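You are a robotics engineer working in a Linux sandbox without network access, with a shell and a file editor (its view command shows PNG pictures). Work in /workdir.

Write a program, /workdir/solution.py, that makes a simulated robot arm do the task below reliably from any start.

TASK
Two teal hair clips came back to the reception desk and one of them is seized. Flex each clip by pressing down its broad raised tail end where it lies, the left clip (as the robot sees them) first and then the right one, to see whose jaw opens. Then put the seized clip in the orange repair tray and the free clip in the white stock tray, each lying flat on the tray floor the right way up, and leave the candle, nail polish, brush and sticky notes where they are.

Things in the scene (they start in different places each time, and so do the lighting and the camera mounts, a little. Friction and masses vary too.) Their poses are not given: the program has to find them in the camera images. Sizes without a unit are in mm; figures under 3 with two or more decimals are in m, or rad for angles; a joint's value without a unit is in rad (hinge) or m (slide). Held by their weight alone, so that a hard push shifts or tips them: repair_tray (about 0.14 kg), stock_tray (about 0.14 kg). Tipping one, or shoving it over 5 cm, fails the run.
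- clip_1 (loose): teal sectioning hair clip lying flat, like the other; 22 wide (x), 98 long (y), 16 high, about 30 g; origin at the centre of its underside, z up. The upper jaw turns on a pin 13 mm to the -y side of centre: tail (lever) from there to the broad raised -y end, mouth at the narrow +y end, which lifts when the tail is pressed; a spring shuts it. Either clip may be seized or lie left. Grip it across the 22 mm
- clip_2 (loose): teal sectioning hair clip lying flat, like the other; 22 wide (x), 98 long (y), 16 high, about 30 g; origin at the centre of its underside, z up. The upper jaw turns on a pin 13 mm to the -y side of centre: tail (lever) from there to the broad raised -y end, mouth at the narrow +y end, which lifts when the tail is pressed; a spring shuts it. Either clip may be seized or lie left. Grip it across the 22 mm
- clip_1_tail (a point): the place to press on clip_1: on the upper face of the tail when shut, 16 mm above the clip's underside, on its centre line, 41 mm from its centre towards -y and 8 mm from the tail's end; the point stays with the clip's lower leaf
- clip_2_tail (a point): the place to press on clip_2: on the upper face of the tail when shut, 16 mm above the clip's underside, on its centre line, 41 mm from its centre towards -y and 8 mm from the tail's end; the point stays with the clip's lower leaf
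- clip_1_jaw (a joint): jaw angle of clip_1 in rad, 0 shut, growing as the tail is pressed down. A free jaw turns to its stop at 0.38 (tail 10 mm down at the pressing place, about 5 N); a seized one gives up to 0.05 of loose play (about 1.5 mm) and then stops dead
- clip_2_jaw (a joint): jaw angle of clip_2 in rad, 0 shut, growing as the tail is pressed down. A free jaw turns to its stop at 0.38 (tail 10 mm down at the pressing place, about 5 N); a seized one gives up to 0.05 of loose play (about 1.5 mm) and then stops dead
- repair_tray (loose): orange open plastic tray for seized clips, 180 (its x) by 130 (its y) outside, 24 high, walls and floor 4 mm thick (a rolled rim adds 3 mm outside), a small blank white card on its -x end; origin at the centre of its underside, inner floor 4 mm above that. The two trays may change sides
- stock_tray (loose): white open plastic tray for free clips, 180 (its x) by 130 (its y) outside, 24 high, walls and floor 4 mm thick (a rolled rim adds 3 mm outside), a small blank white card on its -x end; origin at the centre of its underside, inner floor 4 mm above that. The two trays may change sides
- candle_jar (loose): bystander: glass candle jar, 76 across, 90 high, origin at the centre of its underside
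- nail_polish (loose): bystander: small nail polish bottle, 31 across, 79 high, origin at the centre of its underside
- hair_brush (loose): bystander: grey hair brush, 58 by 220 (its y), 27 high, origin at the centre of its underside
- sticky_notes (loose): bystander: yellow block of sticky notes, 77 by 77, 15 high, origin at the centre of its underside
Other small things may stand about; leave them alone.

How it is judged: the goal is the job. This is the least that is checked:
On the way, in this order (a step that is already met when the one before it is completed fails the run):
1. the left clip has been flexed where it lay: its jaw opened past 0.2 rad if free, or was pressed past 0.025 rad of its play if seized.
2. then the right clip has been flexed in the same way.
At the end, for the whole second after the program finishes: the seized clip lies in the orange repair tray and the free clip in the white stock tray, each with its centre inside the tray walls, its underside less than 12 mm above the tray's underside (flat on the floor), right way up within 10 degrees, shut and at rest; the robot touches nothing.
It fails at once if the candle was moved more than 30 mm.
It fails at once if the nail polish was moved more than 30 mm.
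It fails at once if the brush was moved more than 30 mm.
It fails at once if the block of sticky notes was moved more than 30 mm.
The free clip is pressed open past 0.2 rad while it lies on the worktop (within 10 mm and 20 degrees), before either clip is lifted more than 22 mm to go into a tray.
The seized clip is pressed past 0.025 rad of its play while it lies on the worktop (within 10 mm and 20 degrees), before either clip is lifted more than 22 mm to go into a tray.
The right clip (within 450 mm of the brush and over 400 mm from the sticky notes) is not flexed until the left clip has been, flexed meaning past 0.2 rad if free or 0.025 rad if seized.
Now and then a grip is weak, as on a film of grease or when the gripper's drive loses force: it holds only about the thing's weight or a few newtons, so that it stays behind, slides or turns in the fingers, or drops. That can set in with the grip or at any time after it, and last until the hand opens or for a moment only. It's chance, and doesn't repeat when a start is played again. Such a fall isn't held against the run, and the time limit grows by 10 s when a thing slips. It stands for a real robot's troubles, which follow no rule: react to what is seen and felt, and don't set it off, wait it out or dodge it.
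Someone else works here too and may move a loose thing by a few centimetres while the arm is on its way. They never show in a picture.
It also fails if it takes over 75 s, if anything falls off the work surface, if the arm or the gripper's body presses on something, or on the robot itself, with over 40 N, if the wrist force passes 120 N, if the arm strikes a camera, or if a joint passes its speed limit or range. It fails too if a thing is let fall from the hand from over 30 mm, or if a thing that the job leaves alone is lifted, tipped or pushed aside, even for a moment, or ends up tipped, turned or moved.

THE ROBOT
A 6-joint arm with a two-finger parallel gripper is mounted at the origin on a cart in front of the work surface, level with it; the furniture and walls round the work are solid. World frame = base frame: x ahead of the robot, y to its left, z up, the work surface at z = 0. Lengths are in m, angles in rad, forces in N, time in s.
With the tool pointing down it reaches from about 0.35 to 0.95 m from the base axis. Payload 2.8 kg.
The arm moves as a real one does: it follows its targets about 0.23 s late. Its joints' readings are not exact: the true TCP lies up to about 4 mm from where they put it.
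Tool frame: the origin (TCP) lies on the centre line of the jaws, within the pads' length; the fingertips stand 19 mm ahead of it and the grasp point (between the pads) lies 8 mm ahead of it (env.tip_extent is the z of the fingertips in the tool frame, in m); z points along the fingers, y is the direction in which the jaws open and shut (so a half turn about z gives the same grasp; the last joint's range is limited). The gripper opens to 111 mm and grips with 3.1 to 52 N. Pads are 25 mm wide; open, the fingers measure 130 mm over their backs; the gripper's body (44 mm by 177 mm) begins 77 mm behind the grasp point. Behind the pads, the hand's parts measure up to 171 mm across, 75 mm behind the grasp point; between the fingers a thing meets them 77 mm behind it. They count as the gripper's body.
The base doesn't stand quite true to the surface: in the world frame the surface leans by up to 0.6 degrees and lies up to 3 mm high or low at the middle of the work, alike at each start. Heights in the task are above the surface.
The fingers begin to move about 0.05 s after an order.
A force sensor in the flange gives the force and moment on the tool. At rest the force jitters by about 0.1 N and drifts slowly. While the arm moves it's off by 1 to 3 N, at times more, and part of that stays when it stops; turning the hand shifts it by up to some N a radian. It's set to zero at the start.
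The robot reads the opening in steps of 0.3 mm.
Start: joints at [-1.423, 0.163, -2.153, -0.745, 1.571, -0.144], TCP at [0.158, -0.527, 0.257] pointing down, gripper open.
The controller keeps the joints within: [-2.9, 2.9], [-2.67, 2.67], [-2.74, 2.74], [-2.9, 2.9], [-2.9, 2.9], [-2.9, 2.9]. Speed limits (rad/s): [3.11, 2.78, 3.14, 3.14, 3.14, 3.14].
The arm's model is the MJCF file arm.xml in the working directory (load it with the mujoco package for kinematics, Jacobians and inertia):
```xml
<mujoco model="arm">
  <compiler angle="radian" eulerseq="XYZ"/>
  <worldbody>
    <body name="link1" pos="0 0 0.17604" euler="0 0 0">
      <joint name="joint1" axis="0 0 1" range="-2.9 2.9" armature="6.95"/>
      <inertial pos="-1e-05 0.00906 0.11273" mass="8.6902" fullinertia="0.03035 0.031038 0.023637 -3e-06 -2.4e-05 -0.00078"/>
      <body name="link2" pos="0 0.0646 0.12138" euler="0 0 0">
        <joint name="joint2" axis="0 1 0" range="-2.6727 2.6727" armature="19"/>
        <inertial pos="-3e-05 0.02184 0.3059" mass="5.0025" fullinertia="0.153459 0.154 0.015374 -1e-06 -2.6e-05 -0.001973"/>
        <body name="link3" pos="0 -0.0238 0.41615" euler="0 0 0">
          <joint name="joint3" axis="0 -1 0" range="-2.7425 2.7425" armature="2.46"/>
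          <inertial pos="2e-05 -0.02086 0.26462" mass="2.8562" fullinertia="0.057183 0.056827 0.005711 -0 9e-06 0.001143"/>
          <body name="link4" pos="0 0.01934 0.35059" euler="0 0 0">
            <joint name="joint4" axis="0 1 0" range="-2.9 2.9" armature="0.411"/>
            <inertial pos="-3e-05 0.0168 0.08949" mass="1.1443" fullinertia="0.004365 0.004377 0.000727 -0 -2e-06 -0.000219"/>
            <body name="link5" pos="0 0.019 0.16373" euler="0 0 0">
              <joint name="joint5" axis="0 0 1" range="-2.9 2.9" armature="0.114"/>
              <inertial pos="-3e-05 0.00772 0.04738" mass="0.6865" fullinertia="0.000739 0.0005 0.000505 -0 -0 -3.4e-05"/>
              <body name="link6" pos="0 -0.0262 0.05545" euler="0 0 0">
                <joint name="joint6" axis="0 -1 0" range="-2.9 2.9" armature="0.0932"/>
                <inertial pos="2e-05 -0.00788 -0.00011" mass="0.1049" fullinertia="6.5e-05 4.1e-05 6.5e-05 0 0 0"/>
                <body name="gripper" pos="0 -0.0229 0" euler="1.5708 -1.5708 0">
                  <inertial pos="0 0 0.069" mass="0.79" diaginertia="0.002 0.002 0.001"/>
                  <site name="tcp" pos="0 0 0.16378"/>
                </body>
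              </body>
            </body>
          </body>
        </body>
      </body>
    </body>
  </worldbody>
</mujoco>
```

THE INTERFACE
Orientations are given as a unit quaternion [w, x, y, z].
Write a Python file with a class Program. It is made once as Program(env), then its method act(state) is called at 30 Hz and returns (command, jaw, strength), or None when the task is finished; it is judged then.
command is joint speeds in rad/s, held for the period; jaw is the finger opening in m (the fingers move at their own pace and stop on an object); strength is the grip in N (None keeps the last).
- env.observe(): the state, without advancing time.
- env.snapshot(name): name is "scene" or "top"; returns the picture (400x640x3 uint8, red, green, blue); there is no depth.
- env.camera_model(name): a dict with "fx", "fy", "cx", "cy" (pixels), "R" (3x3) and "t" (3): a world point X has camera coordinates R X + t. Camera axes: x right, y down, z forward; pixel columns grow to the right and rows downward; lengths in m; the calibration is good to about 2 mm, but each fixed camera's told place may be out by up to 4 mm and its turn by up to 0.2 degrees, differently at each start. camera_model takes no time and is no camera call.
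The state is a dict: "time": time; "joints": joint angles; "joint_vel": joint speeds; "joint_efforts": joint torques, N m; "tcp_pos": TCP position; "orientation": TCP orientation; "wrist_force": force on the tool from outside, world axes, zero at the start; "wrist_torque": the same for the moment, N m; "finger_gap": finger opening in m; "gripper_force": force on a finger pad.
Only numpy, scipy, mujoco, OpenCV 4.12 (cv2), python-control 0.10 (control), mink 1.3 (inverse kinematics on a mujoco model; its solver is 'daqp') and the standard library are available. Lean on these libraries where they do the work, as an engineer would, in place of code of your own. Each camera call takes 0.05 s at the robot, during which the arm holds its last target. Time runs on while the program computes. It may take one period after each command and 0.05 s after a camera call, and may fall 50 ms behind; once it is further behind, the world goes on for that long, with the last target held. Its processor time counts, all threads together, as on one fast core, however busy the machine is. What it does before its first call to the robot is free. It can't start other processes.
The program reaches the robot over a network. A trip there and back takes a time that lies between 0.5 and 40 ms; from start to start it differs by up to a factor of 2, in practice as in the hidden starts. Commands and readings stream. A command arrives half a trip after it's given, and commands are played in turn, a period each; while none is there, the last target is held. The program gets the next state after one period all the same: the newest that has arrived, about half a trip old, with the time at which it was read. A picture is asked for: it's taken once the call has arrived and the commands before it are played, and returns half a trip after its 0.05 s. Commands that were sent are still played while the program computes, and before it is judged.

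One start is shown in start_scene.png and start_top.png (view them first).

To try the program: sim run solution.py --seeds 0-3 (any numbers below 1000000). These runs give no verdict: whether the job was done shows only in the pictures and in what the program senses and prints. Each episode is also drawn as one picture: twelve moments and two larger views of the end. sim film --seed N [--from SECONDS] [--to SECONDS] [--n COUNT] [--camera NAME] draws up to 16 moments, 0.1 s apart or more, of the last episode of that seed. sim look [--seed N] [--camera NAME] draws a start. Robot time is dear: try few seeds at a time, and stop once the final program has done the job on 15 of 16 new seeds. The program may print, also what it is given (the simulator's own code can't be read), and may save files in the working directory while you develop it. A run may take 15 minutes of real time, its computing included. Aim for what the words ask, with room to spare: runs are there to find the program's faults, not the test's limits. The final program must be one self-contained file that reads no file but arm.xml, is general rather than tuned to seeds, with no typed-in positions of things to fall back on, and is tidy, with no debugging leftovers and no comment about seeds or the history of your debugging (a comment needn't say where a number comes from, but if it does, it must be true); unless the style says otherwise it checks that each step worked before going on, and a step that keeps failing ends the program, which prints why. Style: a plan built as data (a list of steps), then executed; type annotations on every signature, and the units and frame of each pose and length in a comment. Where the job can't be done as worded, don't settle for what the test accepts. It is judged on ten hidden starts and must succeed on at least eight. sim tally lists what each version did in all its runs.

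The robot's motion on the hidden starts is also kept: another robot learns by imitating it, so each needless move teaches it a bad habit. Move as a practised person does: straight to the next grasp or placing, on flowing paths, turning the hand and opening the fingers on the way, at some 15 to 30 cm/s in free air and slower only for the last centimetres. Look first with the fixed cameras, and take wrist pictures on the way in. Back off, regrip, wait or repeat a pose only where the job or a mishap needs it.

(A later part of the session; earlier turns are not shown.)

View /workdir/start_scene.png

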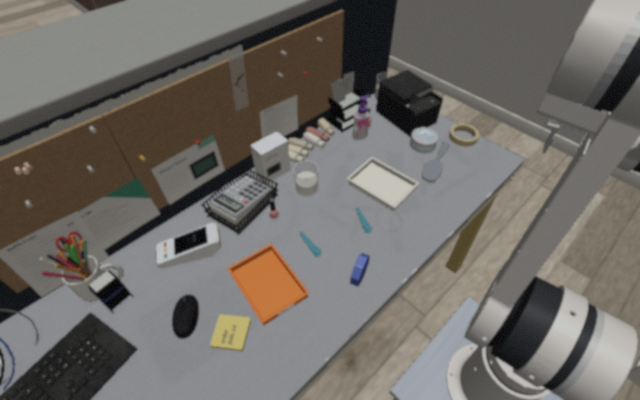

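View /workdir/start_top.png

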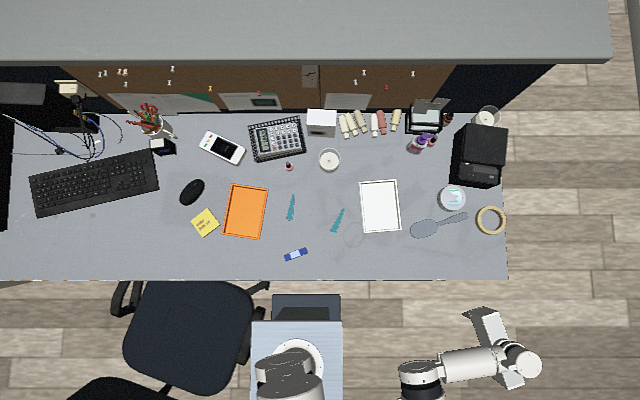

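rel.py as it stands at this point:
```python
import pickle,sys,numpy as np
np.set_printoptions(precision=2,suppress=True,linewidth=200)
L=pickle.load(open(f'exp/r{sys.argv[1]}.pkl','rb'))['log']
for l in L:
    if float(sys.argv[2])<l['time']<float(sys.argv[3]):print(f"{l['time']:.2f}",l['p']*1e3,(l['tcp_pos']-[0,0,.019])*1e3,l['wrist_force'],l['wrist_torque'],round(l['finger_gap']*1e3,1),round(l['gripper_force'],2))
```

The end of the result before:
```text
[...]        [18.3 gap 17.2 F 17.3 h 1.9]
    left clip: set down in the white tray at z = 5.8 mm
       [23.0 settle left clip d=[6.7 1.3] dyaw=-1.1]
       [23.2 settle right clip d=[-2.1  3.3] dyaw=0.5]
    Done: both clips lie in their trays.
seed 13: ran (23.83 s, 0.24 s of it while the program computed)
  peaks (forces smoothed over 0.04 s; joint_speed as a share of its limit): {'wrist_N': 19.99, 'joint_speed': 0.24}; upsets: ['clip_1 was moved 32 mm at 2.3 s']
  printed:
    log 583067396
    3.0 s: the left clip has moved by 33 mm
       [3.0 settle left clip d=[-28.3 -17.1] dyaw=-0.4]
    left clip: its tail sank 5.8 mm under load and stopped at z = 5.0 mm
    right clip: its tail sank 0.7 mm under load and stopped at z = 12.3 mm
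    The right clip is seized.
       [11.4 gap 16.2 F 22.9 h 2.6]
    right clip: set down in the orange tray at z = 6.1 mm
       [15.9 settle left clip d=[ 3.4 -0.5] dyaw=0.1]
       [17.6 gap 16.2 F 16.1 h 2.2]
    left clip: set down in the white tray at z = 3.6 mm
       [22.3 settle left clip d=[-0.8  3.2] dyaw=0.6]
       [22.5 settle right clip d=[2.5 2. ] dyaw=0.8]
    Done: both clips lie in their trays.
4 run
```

```bash
cd /workdir; python rel.py 62684444 10.3 11.6; echo;  python rel.py 62684444 13.5 14.7; echo; python rel.py 998271238 10.9 11.9; echo;python rel.py 998271238 14 15; python rel.py 62684444 17.2 18.1
```

```text
10.31 [ 526.86 -112.78   -0.24  190.09] [ 526.53 -112.8    11.42] [-1.78 -3.92  0.49] [-0.23  0.1   0.16] 45.9 0.0
10.34 [ 526.86 -112.78   -0.95  190.09] [ 526.65 -112.83    9.88] [-1.93 -3.86  0.87] [-0.23  0.13  0.17] 45.9 0.0
10.38 [ 526.86 -112.78   -1.34  190.09] [ 526.75 -112.85    8.34] [-2.01 -4.1   0.39] [-0.22  0.11  0.16] 45.9 0.0
10.41 [ 526.86 -112.78   -1.48  190.09] [ 526.82 -112.86    6.79] [-2.11 -3.71  0.53] [-0.22  0.12  0.18] 45.9 0.0
10.44 [ 526.86 -112.78   -1.5   190.09] [ 526.85 -112.85    5.27] [-2.2  -3.24  0.48] [-0.2   0.13  0.16] 45.9 0.0
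10.47 [ 526.86 -112.78   -1.5   190.09] [ 526.84 -112.84    3.81] [-1.78 -3.48  0.35] [-0.21  0.11  0.15] 45.9 0.0
10.51 [ 526.86 -112.78   -1.5   190.09] [ 526.8  -112.81    2.49] [-2.   -3.53  0.12] [-0.2   0.11  0.15] 45.9 0.0
10.54 [ 526.86 -112.78   -1.5   190.09] [ 526.74 -112.78    1.35] [-1.79 -3.58  0.27] [-0.22  0.11  0.16] 45.9 0.0
10.57 [ 526.86 -112.78   -1.5   190.09] [ 526.71 -112.76    0.46] [-1.87 -3.98 -0.18] [-0.24  0.1   0.17] 45.9 0.0
10.61 [ 526.86 -112.78   -1.5   190.09] [ 526.72 -112.76   -0.17] [-2.03 -3.87 -0.25] [-0.23  0.12  0.18] 45.9 0.0
10.64 [ 526.86 -112.78   -1.5   190.09] [ 526.78 -112.78   -0.56] [-2.1  -3.8  -0.02] [-0.23  0.13  0.17] 45.9 0.0
10.68 [ 526.86 -112.78   -1.5   190.09] [ 526.9  -112.81   -0.74] [-1.98 -4.04  0.28] [-0.22  0.12  0.16] 44.1 0.0
10.71 [ 526.86 -112.78   -1.5   190.09] [ 527.04 -112.86   -0.77] [-1.99 -3.84  0.54] [-0.23  0.11  0.16] 41.0 0.0
10.74 [ 526.86 -112.78   -1.5   190.09] [ 527.19 -112.91   -0.71] [-1.92 -3.9   0.27] [-0.23  0.12  0.17] 37.6 0.0
10.78 [ 526.86 -112.78   -1.5   190.09] [ 527.34 -112.96   -0.61] [-1.94 -4.17  0.42] [-0.23  0.13  0.17] 33.7 0.0
10.81 [ 526.86 -112.78   -1.5   190.09] [ 527.46 -113.     -0.52] [-1.77 -3.78  0.42] [-0.22  0.14  0.17] 29.8 0.0
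10.84 [ 526.86 -112.78   -1.5   190.09] [ 527.54 -113.04   -0.45] [-1.92 -4.17  0.49] [-0.29  0.12  0.17] 25.6 0.25
10.88 [ 526.86 -112.78   -1.5   190.09] [ 527.6  -113.05   -0.43] [-2.24 -4.09  0.46] [-0.23  0.16  0.17] 21.7 0.25
10.91 [ 526.86 -112.78   -1.5   190.09] [ 527.72 -113.08   -0.33] [-3.12 -3.12  3.59] [-0.09  0.29  0.18] 19.3 22.41
10.94 [ 526.86 -112.78   -1.5   190.09] [ 527.77 -113.12   -0.3 ] [-2.83 -4.1   2.61] [-0.21  0.31  0.17] 19.3 21.35
10.97 [ 526.86 -112.78   -1.44  190.09] [ 527.78 -113.12   -0.32] [-3.34 -3.17  4.48] [-0.19  0.42  0.17] 19.3 21.92
11.01 [ 526.86 -112.78   -1.06  190.09] [ 527.8  -113.13   -0.32] [-3.54 -3.51  5.2 ] [-0.15  0.46  0.17] 19.3 22.26
11.04 [ 526.86 -112.78   -0.11  190.09] [ 527.81 -113.14   -0.33] [-3.97 -3.04  6.87] [-0.13  0.53  0.17] 19.3 22.7
11.07 [ 526.86 -112.78    1.57  190.09] [ 527.82 -113.14   -0.34] [-4.09 -3.07  7.15] [-0.11  0.56  0.17] 19.3 22.99
11.11 [ 526.86 -112.78    4.07  190.09] [ 527.82 -113.14   -0.34] [-4.23 -3.15  7.09] [-0.11  0.57  0.16] 19.3 23.05
11.14 [ 526.86 -112.78    7.38  190.09] [ 527.82 -113.14   -0.34] [-4.08 -3.07  7.16] [-0.1   0.57  0.17] 19.3 23.04
11.18 [ 526.86 -112.78   11.43  190.09] [ 527.82 -113.14   -0.34] [-4.29 -3.14  7.1 ] [-0.11  0.57  0.17] 19.3 23.04
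11.21 [ 526.86 -112.78   16.05  190.09] [ 527.82 -113.14   -0.34] [-4.   -3.22  7.08] [-0.11  0.57  0.16] 19.3 23.04
11.24 [ 526.86 -112.78   21.    190.09] [ 527.82 -113.14   -0.33] [-3.4  -3.11  5.8 ] [-0.13  0.49  0.17] 19.3 22.82
11.28 [ 526.86 -112.78   25.96  190.09] [ 527.93 -113.18   -0.02] [-1.62 -3.6  -0.26] [-0.22  0.15  0.17] 19.3 20.59
11.31 [ 526.88 -112.82   30.6   190.03] [ 527.9  -113.17    0.6 ] [-2.14 -3.47 -0.91] [-0.21  0.13  0.16] 19.3 20.26
11.34 [ 526.97 -113.13   34.67  189.67] [ 527.78 -113.12    1.79] [-2.08 -3.84 -1.53] [-0.23  0.12  0.15] 19.3 20.24
11.38 [ 527.21 -113.91   38.02  188.75] [ 528.03 -113.22    4.12] [-2.4  -3.35 -1.95] [-0.22  0.14  0.17] 19.3 20.24
11.41 [ 527.65 -115.35   40.55  187.05] [ 528.7  -113.47    7.73] [-1.67 -3.58 -0.9 ] [-0.24  0.08  0.15] 19.3 20.24
11.44 [ 528.33 -117.59   42.26  184.42] [ 529.45 -113.75   12.21] [-1.79 -3.82 -0.75] [-0.24  0.1   0.16] 19.3 20.24
11.47 [ 529.29 -120.71   43.24  180.74] [ 530.18 -114.02   17.1 ] [-2.86 -3.51 -0.34] [-0.24  0.12  0.17] 19.3 20.25
11.51 [ 530.53 -124.78   43.64  175.95] [ 530.88 -114.28   22.05] [-2.03 -3.71 -0.68] [-0.25  0.12  0.17] 19.3 20.25
11.54 [ 532.07 -129.79   43.7   170.04] [ 531.62 -114.55   26.83] [-1.98 -4.32 -0.06] [-0.24  0.1   0.15] 19.3 20.25
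11.57 [ 533.88 -135.73   43.7   163.04] [ 532.42 -114.86   31.22] [-1.68 -3.73 -0.14] [-0.25  0.12  0.16] 19.3 20.26

13.53 [ 592.74 -328.11    6.1   -63.66] [ 592.93 -328.2     9.67] [-2.18 -3.13 -0.16] [-0.19  0.12  0.13] 19.3 20.25
13.56 [ 592.74 -328.11    5.73  -63.66] [ 593.03 -328.28    9.38] [-2.04 -3.    0.05] [-0.19  0.13  0.14] 19.3 20.25
13.59 [ 592.74 -328.11    5.37  -63.66] [ 593.13 -328.36    9.12] [-2.16 -2.8   0.21] [-0.18  0.12  0.13] 19.3 20.25
13.62 [ 592.74 -328.11    5.    -63.66] [ 593.2  -328.41    8.85] [-1.98 -3.4   0.11] [-0.18  0.13  0.14] 19.3 20.25
13.66 [ 592.74 -328.11    4.63  -63.66] [ 593.26 -328.46    8.56] [-1.72 -3.11  0.08] [-0.18  0.12  0.14] 19.3 20.25
13.69 [ 592.74 -328.11    4.27  -63.66] [ 593.29 -328.49    8.23] [-2.34 -3.4  -0.08] [-0.19  0.13  0.15] 19.3 20.25
13.72 [ 592.74 -328.11    3.9   -63.66] [ 593.31 -328.5     7.86] [-2.01 -2.86 -0.1 ] [-0.19  0.13  0.14] 19.3 20.25
13.76 [ 592.74 -328.11    3.53  -63.66] [ 593.3  -328.5     7.46] [-1.65 -3.39  0.01] [-0.18  0.12  0.13] 19.3 20.25
13.79 [ 592.74 -328.11    3.17  -63.66] [ 593.29 -328.49    7.04] [-2.02 -3.32 -0.35] [-0.17  0.11  0.12] 19.3 20.25
13.82 [ 592.74 -328.11    2.8   -63.66] [ 593.28 -328.48    6.61] [-1.81 -2.76 -0.37] [-0.18  0.1   0.13] 19.3 20.25
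13.86 [ 592.74 -328.11    2.43  -63.66] [ 593.26 -328.47    6.18] [-1.76 -3.2  -0.35] [-0.19  0.1   0.13] 19.3 20.25
13.89 [ 592.74 -328.11    2.07  -63.66] [ 593.24 -328.46    5.76] [-2.01 -3.17  0.05] [-0.18  0.11  0.13] 19.3 20.25
13.93 [ 592.74 -328.11    1.7   -63.66] [ 593.22 -328.45    5.34] [-1.94 -2.82  0.28] [-0.17  0.13  0.14] 19.3 20.25
13.96 [ 592.74 -328.11    1.33  -63.66] [ 593.21 -328.45    4.93] [-1.8  -3.03  0.36] [-0.17  0.13  0.14] 19.3 20.25
13.99 [ 592.74 -328.11    4.78  -63.66] [ 593.38 -328.57    4.78] [-3.88 -1.55  8.68] [0.1  0.57 0.14] 19.3 23.24
14.03 [ 592.74 -328.11    4.78  -63.66] [ 593.66 -328.77    4.77] [-3.94 -1.7   7.98] [0.09 0.56 0.13] 19.3 23.5
14.06 [ 592.74 -328.11    4.78  -63.66] [ 593.9  -328.93    4.75] [-4.36 -1.19 10.53] [0.23 0.65 0.14] 19.3 16.91
14.09 [ 592.74 -328.11    4.78  -63.66] [ 594.1  -329.01    4.71] [-1.45 -1.32  6.7 ] [0.21 0.07 0.15] 21.1 3.74
14.12 [ 592.74 -328.11    4.78  -63.66] [ 594.07 -329.02    4.61] [-2.53 -1.57  5.97] [0.1  0.16 0.14] 24.3 2.84
14.16 [ 592.74 -328.11    4.83  -63.66] [ 594.08 -329.01    4.61] [-1.99 -1.22  5.91] [0.12 0.11 0.15] 27.7 2.78
14.19 [ 592.74 -328.11    5.19  -63.66] [ 594.08 -329.01    4.62] [-2.12 -1.21  5.99] [0.13 0.12 0.15] 31.6 2.79
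14.22 [ 592.74 -328.11    6.08  -63.66] [ 594.08 -329.02    4.62] [-2.1  -1.11  6.23] [0.11 0.12 0.14] 35.5 2.8
14.26 [ 592.74 -328.11    7.67  -63.66] [ 594.08 -329.02    4.62] [-2.02 -1.26  5.98] [0.1  0.12 0.14] 39.7 2.81
14.29 [ 592.74 -328.11   10.07  -63.66] [ 594.08 -329.02    4.62] [-2.05 -1.31  6.  ] [0.1  0.12 0.15] 42.8 2.83
14.32 [ 592.74 -328.11   13.29  -63.66] [ 594.08 -329.02    4.62] [-2.02 -1.31  6.15] [0.09 0.12 0.14] 44.4 2.83
14.36 [ 592.74 -328.11   17.3   -63.66] [ 594.08 -329.02    4.62] [-1.95 -1.15  6.67] [0.1  0.12 0.14] 45.2 2.83
14.39 [ 592.74 -328.11   21.98  -63.66] [ 594.08 -329.02    4.62] [-1.96 -1.29  5.88] [0.09 0.12 0.14] 45.7 2.83
14.43 [ 592.74 -328.07   27.14  -63.68] [ 594.08 -329.02    4.65] [-1.78 -1.16  5.21] [0.07 0.11 0.14] 45.7 2.53
14.46 [ 592.69 -327.75   32.54  -63.8 ] [ 594.11 -329.1     5.04] [-2.01 -3.29  0.15] [-0.2   0.13  0.14] 45.9 0.06
14.49 [ 592.58 -326.94   37.86  -64.1 ] [ 593.95 -328.97    5.68] [-1.96 -2.98 -0.37] [-0.17  0.13  0.13] 45.9 0.0
14.53 [ 592.38 -325.45   42.82  -64.66] [ 593.77 -328.85    7.07] [-2.27 -2.93 -0.68] [-0.17  0.14  0.14] 45.9 0.0
14.56 [ 592.06 -323.13   47.19  -65.53] [ 593.89 -328.94    9.7 ] [-2.13 -3.12 -0.82] [-0.18  0.13  0.14] 45.9 0.0
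14.59 [ 591.61 -319.9    50.83  -66.75] [ 594.34 -329.26   13.64] [-1.41 -3.11 -1.07] [-0.21  0.08  0.13] 45.9 0.0
14.62 [ 591.03 -315.68   53.66  -68.33] [ 594.67 -329.49   18.41] [-1.25 -3.03 -0.6 ] [-0.2   0.09  0.13] 45.9 0.0
14.66 [ 590.32 -310.49   55.67  -70.28] [ 594.72 -329.53   23.67] [-1.85 -3.1  -0.2 ] [-0.2   0.11  0.14] 45.9 0.0
14.69 [ 589.47 -304.34   56.91  -72.59] [ 594.52 -329.39   29.2 ] [-1.45 -3.67 -0.09] [-0.24  0.12  0.15] 45.9 0.0

10.91 [ 554.59 -156.42   -0.68 -430.4 ] [ 554.52 -156.57    6.08] [-0.08  1.85  0.15] [-0.02 -0.01 -0.01] 45.9 0.0
10.94 [ 554.59 -156.42   -0.68 -430.4 ] [ 554.51 -156.57    4.63] [-0.21  2.23 -0.3 ] [-0.02 -0.   -0.01] 45.9 0.0
10.97 [ 554.59 -156.42   -0.68 -430.4 ] [ 554.47 -156.55    3.31] [-0.66  2.38  0.28] [-0.   -0.   -0.01] 45.9 0.0
11.01 [ 554.59 -156.42   -0.68 -430.4 ] [ 554.43 -156.53    2.19] [-0.72  2.58 -0.52] [-0.02 -0.   -0.02] 45.9 0.0
11.04 [ 554.59 -156.42   -0.68 -430.4 ] [ 554.41 -156.52    1.3 ] [-0.44  2.46 -0.7 ] [-0.02 -0.   -0.01] 45.9 0.0
11.07 [ 554.59 -156.42   -0.68 -430.4 ] [ 554.42 -156.53    0.68] [-1.08  2.4  -0.3 ] [-0.01 -0.01 -0.01] 45.9 0.0
11.11 [ 554.59 -156.42   -0.68 -430.4 ] [ 554.48 -156.55    0.3 ] [-0.57  2.65  0.01] [-0.01 -0.   -0.01] 45.9 0.0
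11.14 [ 554.59 -156.42   -0.68 -430.4 ] [ 554.59 -156.6     0.12] [-1.02  2.59  0.18] [-0.01 -0.01 -0.01] 44.1 0.0
11.18 [ 554.59 -156.42   -0.68 -430.4 ] [ 554.73 -156.66    0.09] [-0.49  2.46  0.25] [-0.01 -0.01  0.  ] 41.0 0.0
11.21 [ 554.59 -156.42   -0.68 -430.4 ] [ 554.87 -156.72    0.15] [-0.67  2.4  -0.35] [-0.01 -0.    0.  ] 37.6 0.0
11.24 [ 554.59 -156.42   -0.68 -430.4 ] [ 555.01 -156.78    0.24] [-0.53  2.14 -0.12] [-0.02  0.   -0.01] 33.7 0.0
11.28 [ 554.59 -156.42   -0.68 -430.4 ] [ 555.11 -156.84    0.33] [-0.9   2.02  0.2 ] [-0.09  0.03 -0.  ] 29.8 0.16
11.31 [ 554.59 -156.42   -0.68 -430.4 ] [ 555.19 -156.86    0.39] [-0.95  2.28  0.13] [-0.01 -0.   -0.01] 25.6 0.02
11.34 [ 554.59 -156.42   -0.68 -430.4 ] [ 555.23 -156.88    0.42] [-0.84  2.58  0.12] [-0.03 -0.   -0.01] 21.7 0.02
11.38 [ 554.59 -156.42   -0.68 -430.4 ] [ 555.4  -156.98    0.61] [-4.88  1.96 12.48] [ 0.01  0.82 -0.01] 17.7 13.71
11.41 [ 554.59 -156.42   -0.68 -430.4 ] [ 555.66 -157.06    0.8 ] [-1.19  2.64  1.9 ] [-0.    0.02 -0.01] 17.2 17.53
11.44 [ 554.59 -156.42   -0.68 -430.4 ] [ 555.68 -157.08    0.82] [-0.93  2.36  2.04] [-0.03 -0.05 -0.01] 17.2 17.69
11.47 [ 554.59 -156.42   -0.62 -430.4 ] [ 555.68 -157.08    0.82] [-1.52  2.09  1.62] [-0.03 -0.04 -0.01] 17.2 17.68
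11.51 [ 554.59 -156.42   -0.24 -430.4 ] [ 555.68 -157.08    0.82] [-0.82  2.46  2.02] [-0.02 -0.03 -0.01] 17.2 17.68
11.54 [ 554.59 -156.42    0.71 -430.4 ] [ 555.68 -157.08    0.82] [-0.91  2.31  2.24] [-0.03 -0.04 -0.  ] 17.2 17.67
11.57 [ 554.59 -156.42    2.39 -430.4 ] [ 555.68 -157.08    0.82] [-0.8   2.19  1.86] [-0.02 -0.03 -0.  ] 17.2 17.67
11.61 [ 554.59 -156.42    4.89 -430.4 ] [ 555.68 -157.08    0.82] [-1.12  2.61  2.09] [-0.02 -0.03 -0.  ] 17.2 17.67
11.64 [ 554.59 -156.42    8.2  -430.4 ] [ 555.68 -157.08    0.82] [-1.15  2.43  1.95] [-0.02 -0.03  0.  ] 17.2 17.67
11.68 [ 554.59 -156.42   12.25 -430.4 ] [ 555.68 -157.08    0.82] [-1.02  2.72  1.85] [-0.02 -0.03 -0.01] 17.2 17.67
11.71 [ 554.59 -156.42   16.87 -430.4 ] [ 555.68 -157.08    0.82] [-1.1   2.37  1.9 ] [-0.02 -0.03 -0.01] 17.2 17.67
11.74 [ 554.59 -156.42   21.82 -430.4 ] [ 555.68 -157.08    0.82] [-1.08  2.15  1.89] [-0.02 -0.04 -0.  ] 17.2 17.67
11.78 [ 554.59 -156.42   26.78 -430.4 ] [ 555.68 -157.08    0.94] [-0.76  2.02  1.27] [-0.07 -0.14 -0.01] 17.2 17.28
11.81 [ 554.59 -156.47   31.42 -430.21] [ 555.42 -156.96    1.25] [-0.52  2.53 -0.05] [-0.05 -0.1  -0.01] 17.0 17.13
11.84 [ 554.58 -156.79   35.5  -428.95] [ 555.14 -156.84    2.24] [-1.03  2.21 -1.86] [-0.02  0.01 -0.01] 17.0 16.88
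11.88 [ 554.56 -157.61   38.84 -425.69] [ 555.25 -156.9     4.45] [-1.07  2.12 -1.5 ] [-0.01  0.01 -0.  ] 17.0 16.89

14.03 [ 551.71 -294.31    3.26  118.15] [ 552.24 -294.67    6.97] [-2.04  3.51 -0.1 ] [-0.03 -0.02 -0.03] 17.0 16.86
14.06 [ 551.71 -294.31    2.89  118.15] [ 552.23 -294.67    6.56] [-1.95  3.23  0.39] [-0.02 -0.01 -0.04] 17.0 17.41
14.09 [ 551.71 -294.31    2.52  118.15] [ 552.25 -294.69    6.19] [-2.29  3.68  0.82] [-0.    0.01 -0.03] 17.0 18.17
14.12 [ 551.71 -294.31    2.17  118.15] [ 552.3  -294.74    5.86] [-2.37  3.59  1.51] [ 0.01  0.01 -0.03] 17.0 19.01
14.16 [ 551.71 -294.31    5.57  118.15] [ 552.37 -294.79    5.57] [-2.57  3.71  2.56] [ 0.03  0.02 -0.03] 17.0 19.97
14.19 [ 551.71 -294.31    5.57  118.15] [ 552.57 -294.92    5.46] [-4.09  5.5   9.52] [ 0.32  0.36 -0.04] 17.0 21.82
14.22 [ 551.71 -294.31    5.57  118.15] [ 552.85 -295.12    5.45] [-4.3   5.68 10.64] [ 0.4   0.43 -0.03] 17.2 13.36
14.26 [ 551.71 -294.31    5.57  118.15] [ 553.02 -295.35    5.41] [-2.12  1.23  6.06] [-0.41  0.01 -0.04] 19.1 2.56
14.29 [ 551.71 -294.31    5.57  118.15] [ 553.08 -295.32    5.33] [-1.37  2.52  2.86] [-0.21 -0.06 -0.04] 21.9 1.33
14.32 [ 551.71 -294.31    5.57  118.15] [ 553.07 -295.3     5.31] [-1.28  3.08  1.7 ] [-0.12 -0.03 -0.04] 25.6 0.81
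14.36 [ 551.71 -294.31    5.62  118.15] [ 553.06 -295.3     5.3 ] [-1.09  2.89  1.77] [-0.13 -0.03 -0.04] 29.2 0.8
14.39 [ 551.71 -294.31    5.98  118.15] [ 553.03 -295.26    5.25] [-1.65  3.88 -0.88] [-0.01 -0.01 -0.04] 33.4 0.0
14.43 [ 551.71 -294.31    6.87  118.15] [ 553.04 -295.27    5.27] [-1.66  3.52 -0.25] [-0.03 -0.02 -0.04] 37.3 0.0
14.46 [ 551.71 -294.31    8.46  118.15] [ 553.04 -295.27    5.27] [-1.61  3.51 -0.1 ] [-0.03 -0.02 -0.04] 41.2 0.0
14.49 [ 551.71 -294.31   10.86  118.15] [ 553.04 -295.26    5.26] [-1.66  3.55 -0.24] [-0.02 -0.01 -0.03] 43.6 0.0
14.53 [ 551.71 -294.31   14.08  118.15] [ 553.04 -295.27    5.27] [-1.62  3.33 -0.27] [-0.02 -0.01 -0.04] 44.9 0.0
14.56 [ 551.71 -294.31   18.09  118.15] [ 553.04 -295.26    5.27] [-1.43  3.6  -0.39] [-0.02 -0.01 -0.04] 45.4 0.0
14.59 [ 551.71 -294.31   22.77  118.15] [ 552.85 -295.13    5.06] [-1.6   3.18 -0.12] [-0.03 -0.01 -0.04] 45.7 0.0
14.62 [ 551.7  -294.26   27.93  118.14] [ 552.51 -294.89    4.91] [-1.62  3.46 -0.85] [-0.02 -0.01 -0.04] 45.9 0.0
14.66 [ 551.65 -293.94   33.33  118.06] [ 552.3  -294.74    5.36] [-1.97  3.03 -1.04] [-0.01 -0.01 -0.03] 45.9 0.0
14.69 [ 551.53 -293.13   38.65  117.88] [ 552.33 -294.77    6.71] [-1.58  3.28 -0.9 ] [-0.02 -0.01 -0.04] 45.9 0.0
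14.72 [ 551.31 -291.64   43.61  117.53] [ 552.62 -294.97    9.05] [-2.41  3.93 -1.59] [-0.03 -0.01 -0.03] 45.9 0.0
14.76 [ 550.96 -289.33   47.99  117.  ] [ 553.04 -295.28   12.34] [-1.76  3.31 -1.17] [-0.05 -0.05 -0.04] 45.9 0.0
14.79 [ 550.48 -286.1    51.64  116.26] [ 553.22 -295.4    16.23] [-1.56  3.4  -1.07] [-0.04 -0.04 -0.04] 45.9 0.0
14.82 [ 549.85 -281.9    54.47  115.29] [ 553.19 -295.38   20.65] [-2.12  3.49 -0.85] [-0.03 -0.03 -0.03] 45.9 0.0
14.86 [ 549.07 -276.71   56.48  114.09] [ 553.11 -295.32   25.56] [-2.08  3.31  0.05] [-0.03 -0.02 -0.05] 45.9 0.0
14.89 [ 548.15 -270.57   57.72  112.68] [ 553.05 -295.27   30.79] [-1.61  3.64 -0.5 ] [-0.03 -0.02 -0.04] 45.9 0.0
14.93 [ 547.1  -263.56   58.34  111.07] [ 552.87 -295.15   36.03] [-1.35  3.4  -0.32] [-0.04 -0.03 -0.03] 45.9 0.0
14.96 [ 545.94 -255.79   58.51  109.28] [ 552.43 -294.83   41.03] [-1.24  3.52 -0.62] [-0.05 -0.04 -0.04] 45.9 0.0
14.99 [ 544.68 -247.42   58.52  107.35] [ 551.83 -293.92   45.6 ] [-1.3   3.28 -0.28] [-0.08 -0.02 -0.04] 45.9 0.0
17.23 [ 547.72   -0.78   -1.5  -186.52] [547.43  -0.76   2.56] [-1.67 -2.52  0.09] [-0.14  0.11  0.1 ] 45.9 0.0
17.26 [ 547.72   -0.78   -1.5  -186.52] [547.42  -0.76   1.44] [-1.49 -2.44  0.33] [-0.15  0.11  0.11] 45.9 0.0
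17.29 [ 547.72   -0.78   -1.5  -186.52] [547.43  -0.76   0.56] [-1.76 -2.62  0.14] [-0.14  0.12  0.11] 45.9 0.0
17.32 [ 547.72   -0.78   -1.5  -186.52] [547.47  -0.76  -0.07] [-2.07 -2.43  0.33] [-0.14  0.13  0.12] 45.9 0.0
17.36 [ 547.72   -0.78   -1.5  -186.52] [547.56  -0.77  -0.46] [-1.99 -2.44  0.42] [-0.13  0.13  0.11] 45.9 0.0
17.39 [ 547.72   -0.78   -1.5  -186.52] [547.7   -0.79  -0.64] [-2.33 -2.4   0.35] [-0.15  0.12  0.11] 44.1 0.0
17.43 [ 547.72   -0.78   -1.5  -186.52] [547.86  -0.81  -0.68] [-2.1  -2.65  0.2 ] [-0.14  0.14  0.12] 41.0 0.0
17.46 [ 547.72   -0.78   -1.5  -186.52] [548.03  -0.83  -0.64] [-2.25 -2.69  0.06] [-0.15  0.12  0.11] 37.6 0.0
17.49 [ 547.72   -0.78   -1.5  -186.52] [548.19  -0.85  -0.55] [-2.25 -2.65  0.11] [-0.16  0.13  0.12] 33.7 0.0
17.52 [ 547.72   -0.78   -1.5  -186.52] [548.32  -0.86  -0.47] [-2.11 -2.81  0.19] [-0.16  0.12  0.12] 29.8 0.0
17.56 [ 547.72   -0.78   -1.5  -186.52] [548.41  -0.88  -0.41] [-2.09 -2.67  0.06] [-0.17  0.13  0.13] 25.6 0.0
17.59 [ 547.72   -0.78   -1.5  -186.52] [548.46  -0.88  -0.4 ] [-2.23 -2.89 -0.25] [-0.18  0.13  0.12] 21.7 0.02
17.62 [ 547.72   -0.78   -1.5  -186.52] [548.75  -0.86  -0.11] [-7.29  1.43 19.99] [0.48 1.17 0.13] 17.5 14.41
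17.66 [ 547.72   -0.78   -1.5  -186.52] [549.11  -0.95   0.15] [-3.04 -2.73  2.97] [-0.2   0.16  0.11] 16.7 25.45
17.69 [ 547.72   -0.78   -1.5  -186.52] [549.15  -0.96   0.16] [-3.2  -2.49  2.75] [-0.16  0.14  0.12] 16.7 25.44
17.73 [ 547.72   -0.78   -1.44 -186.52] [549.15  -0.96   0.17] [-2.76 -2.65  2.89] [-0.16  0.12  0.12] 16.7 25.35
17.76 [ 547.72   -0.78   -1.06 -186.52] [549.15  -0.96   0.17] [-2.73 -2.74  2.44] [-0.16  0.12  0.13] 16.7 25.31
17.79 [ 547.72   -0.78   -0.11 -186.52] [549.15  -0.96   0.17] [-2.98 -2.28  2.89] [-0.17  0.13  0.12] 16.7 25.29
17.82 [ 547.72   -0.78    1.57 -186.52] [549.15  -0.96   0.17] [-3.01 -2.48  2.99] [-0.17  0.13  0.13] 16.7 25.28
17.86 [ 547.72   -0.78    4.07 -186.52] [549.15  -0.96   0.17] [-2.86 -2.63  2.5 ] [-0.17  0.13  0.12] 16.7 25.27
17.89 [ 547.72   -0.78    7.38 -186.52] [549.15  -0.96   0.17] [-3.   -2.57  2.58] [-0.16  0.12  0.13] 16.7 25.27
17.93 [ 547.72   -0.78   11.43 -186.52] [549.15  -0.96   0.17] [-2.67 -2.66  2.79] [-0.17  0.12  0.12] 16.7 25.27
17.96 [ 547.72   -0.78   16.05 -186.52] [549.15  -0.96   0.17] [-2.97 -2.69  2.54] [-0.17  0.12  0.12] 16.7 25.27
17.99 [ 547.72   -0.78   21.   -186.52] [549.15  -0.96   0.17] [-2.62 -2.33  2.55] [-0.17  0.11  0.12] 16.7 25.27
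18.02 [ 547.72   -0.78   25.96 -186.52] [549.07  -0.96   0.24] [-0.58 -2.69  2.85] [-0.24 -0.23  0.13] 16.7 25.14
18.06 [ 547.72   -0.73   30.6  -186.53] [548.65  -0.9    0.47] [-1.38 -2.91  1.62] [-0.24 -0.15  0.13] 16.7 24.78
18.09 [ 547.72   -0.41   34.67 -186.54] [548.36  -0.85   1.5 ] [-1.44 -3.24 -0.58] [-0.21  0.07  0.12] 16.7 22.92
```

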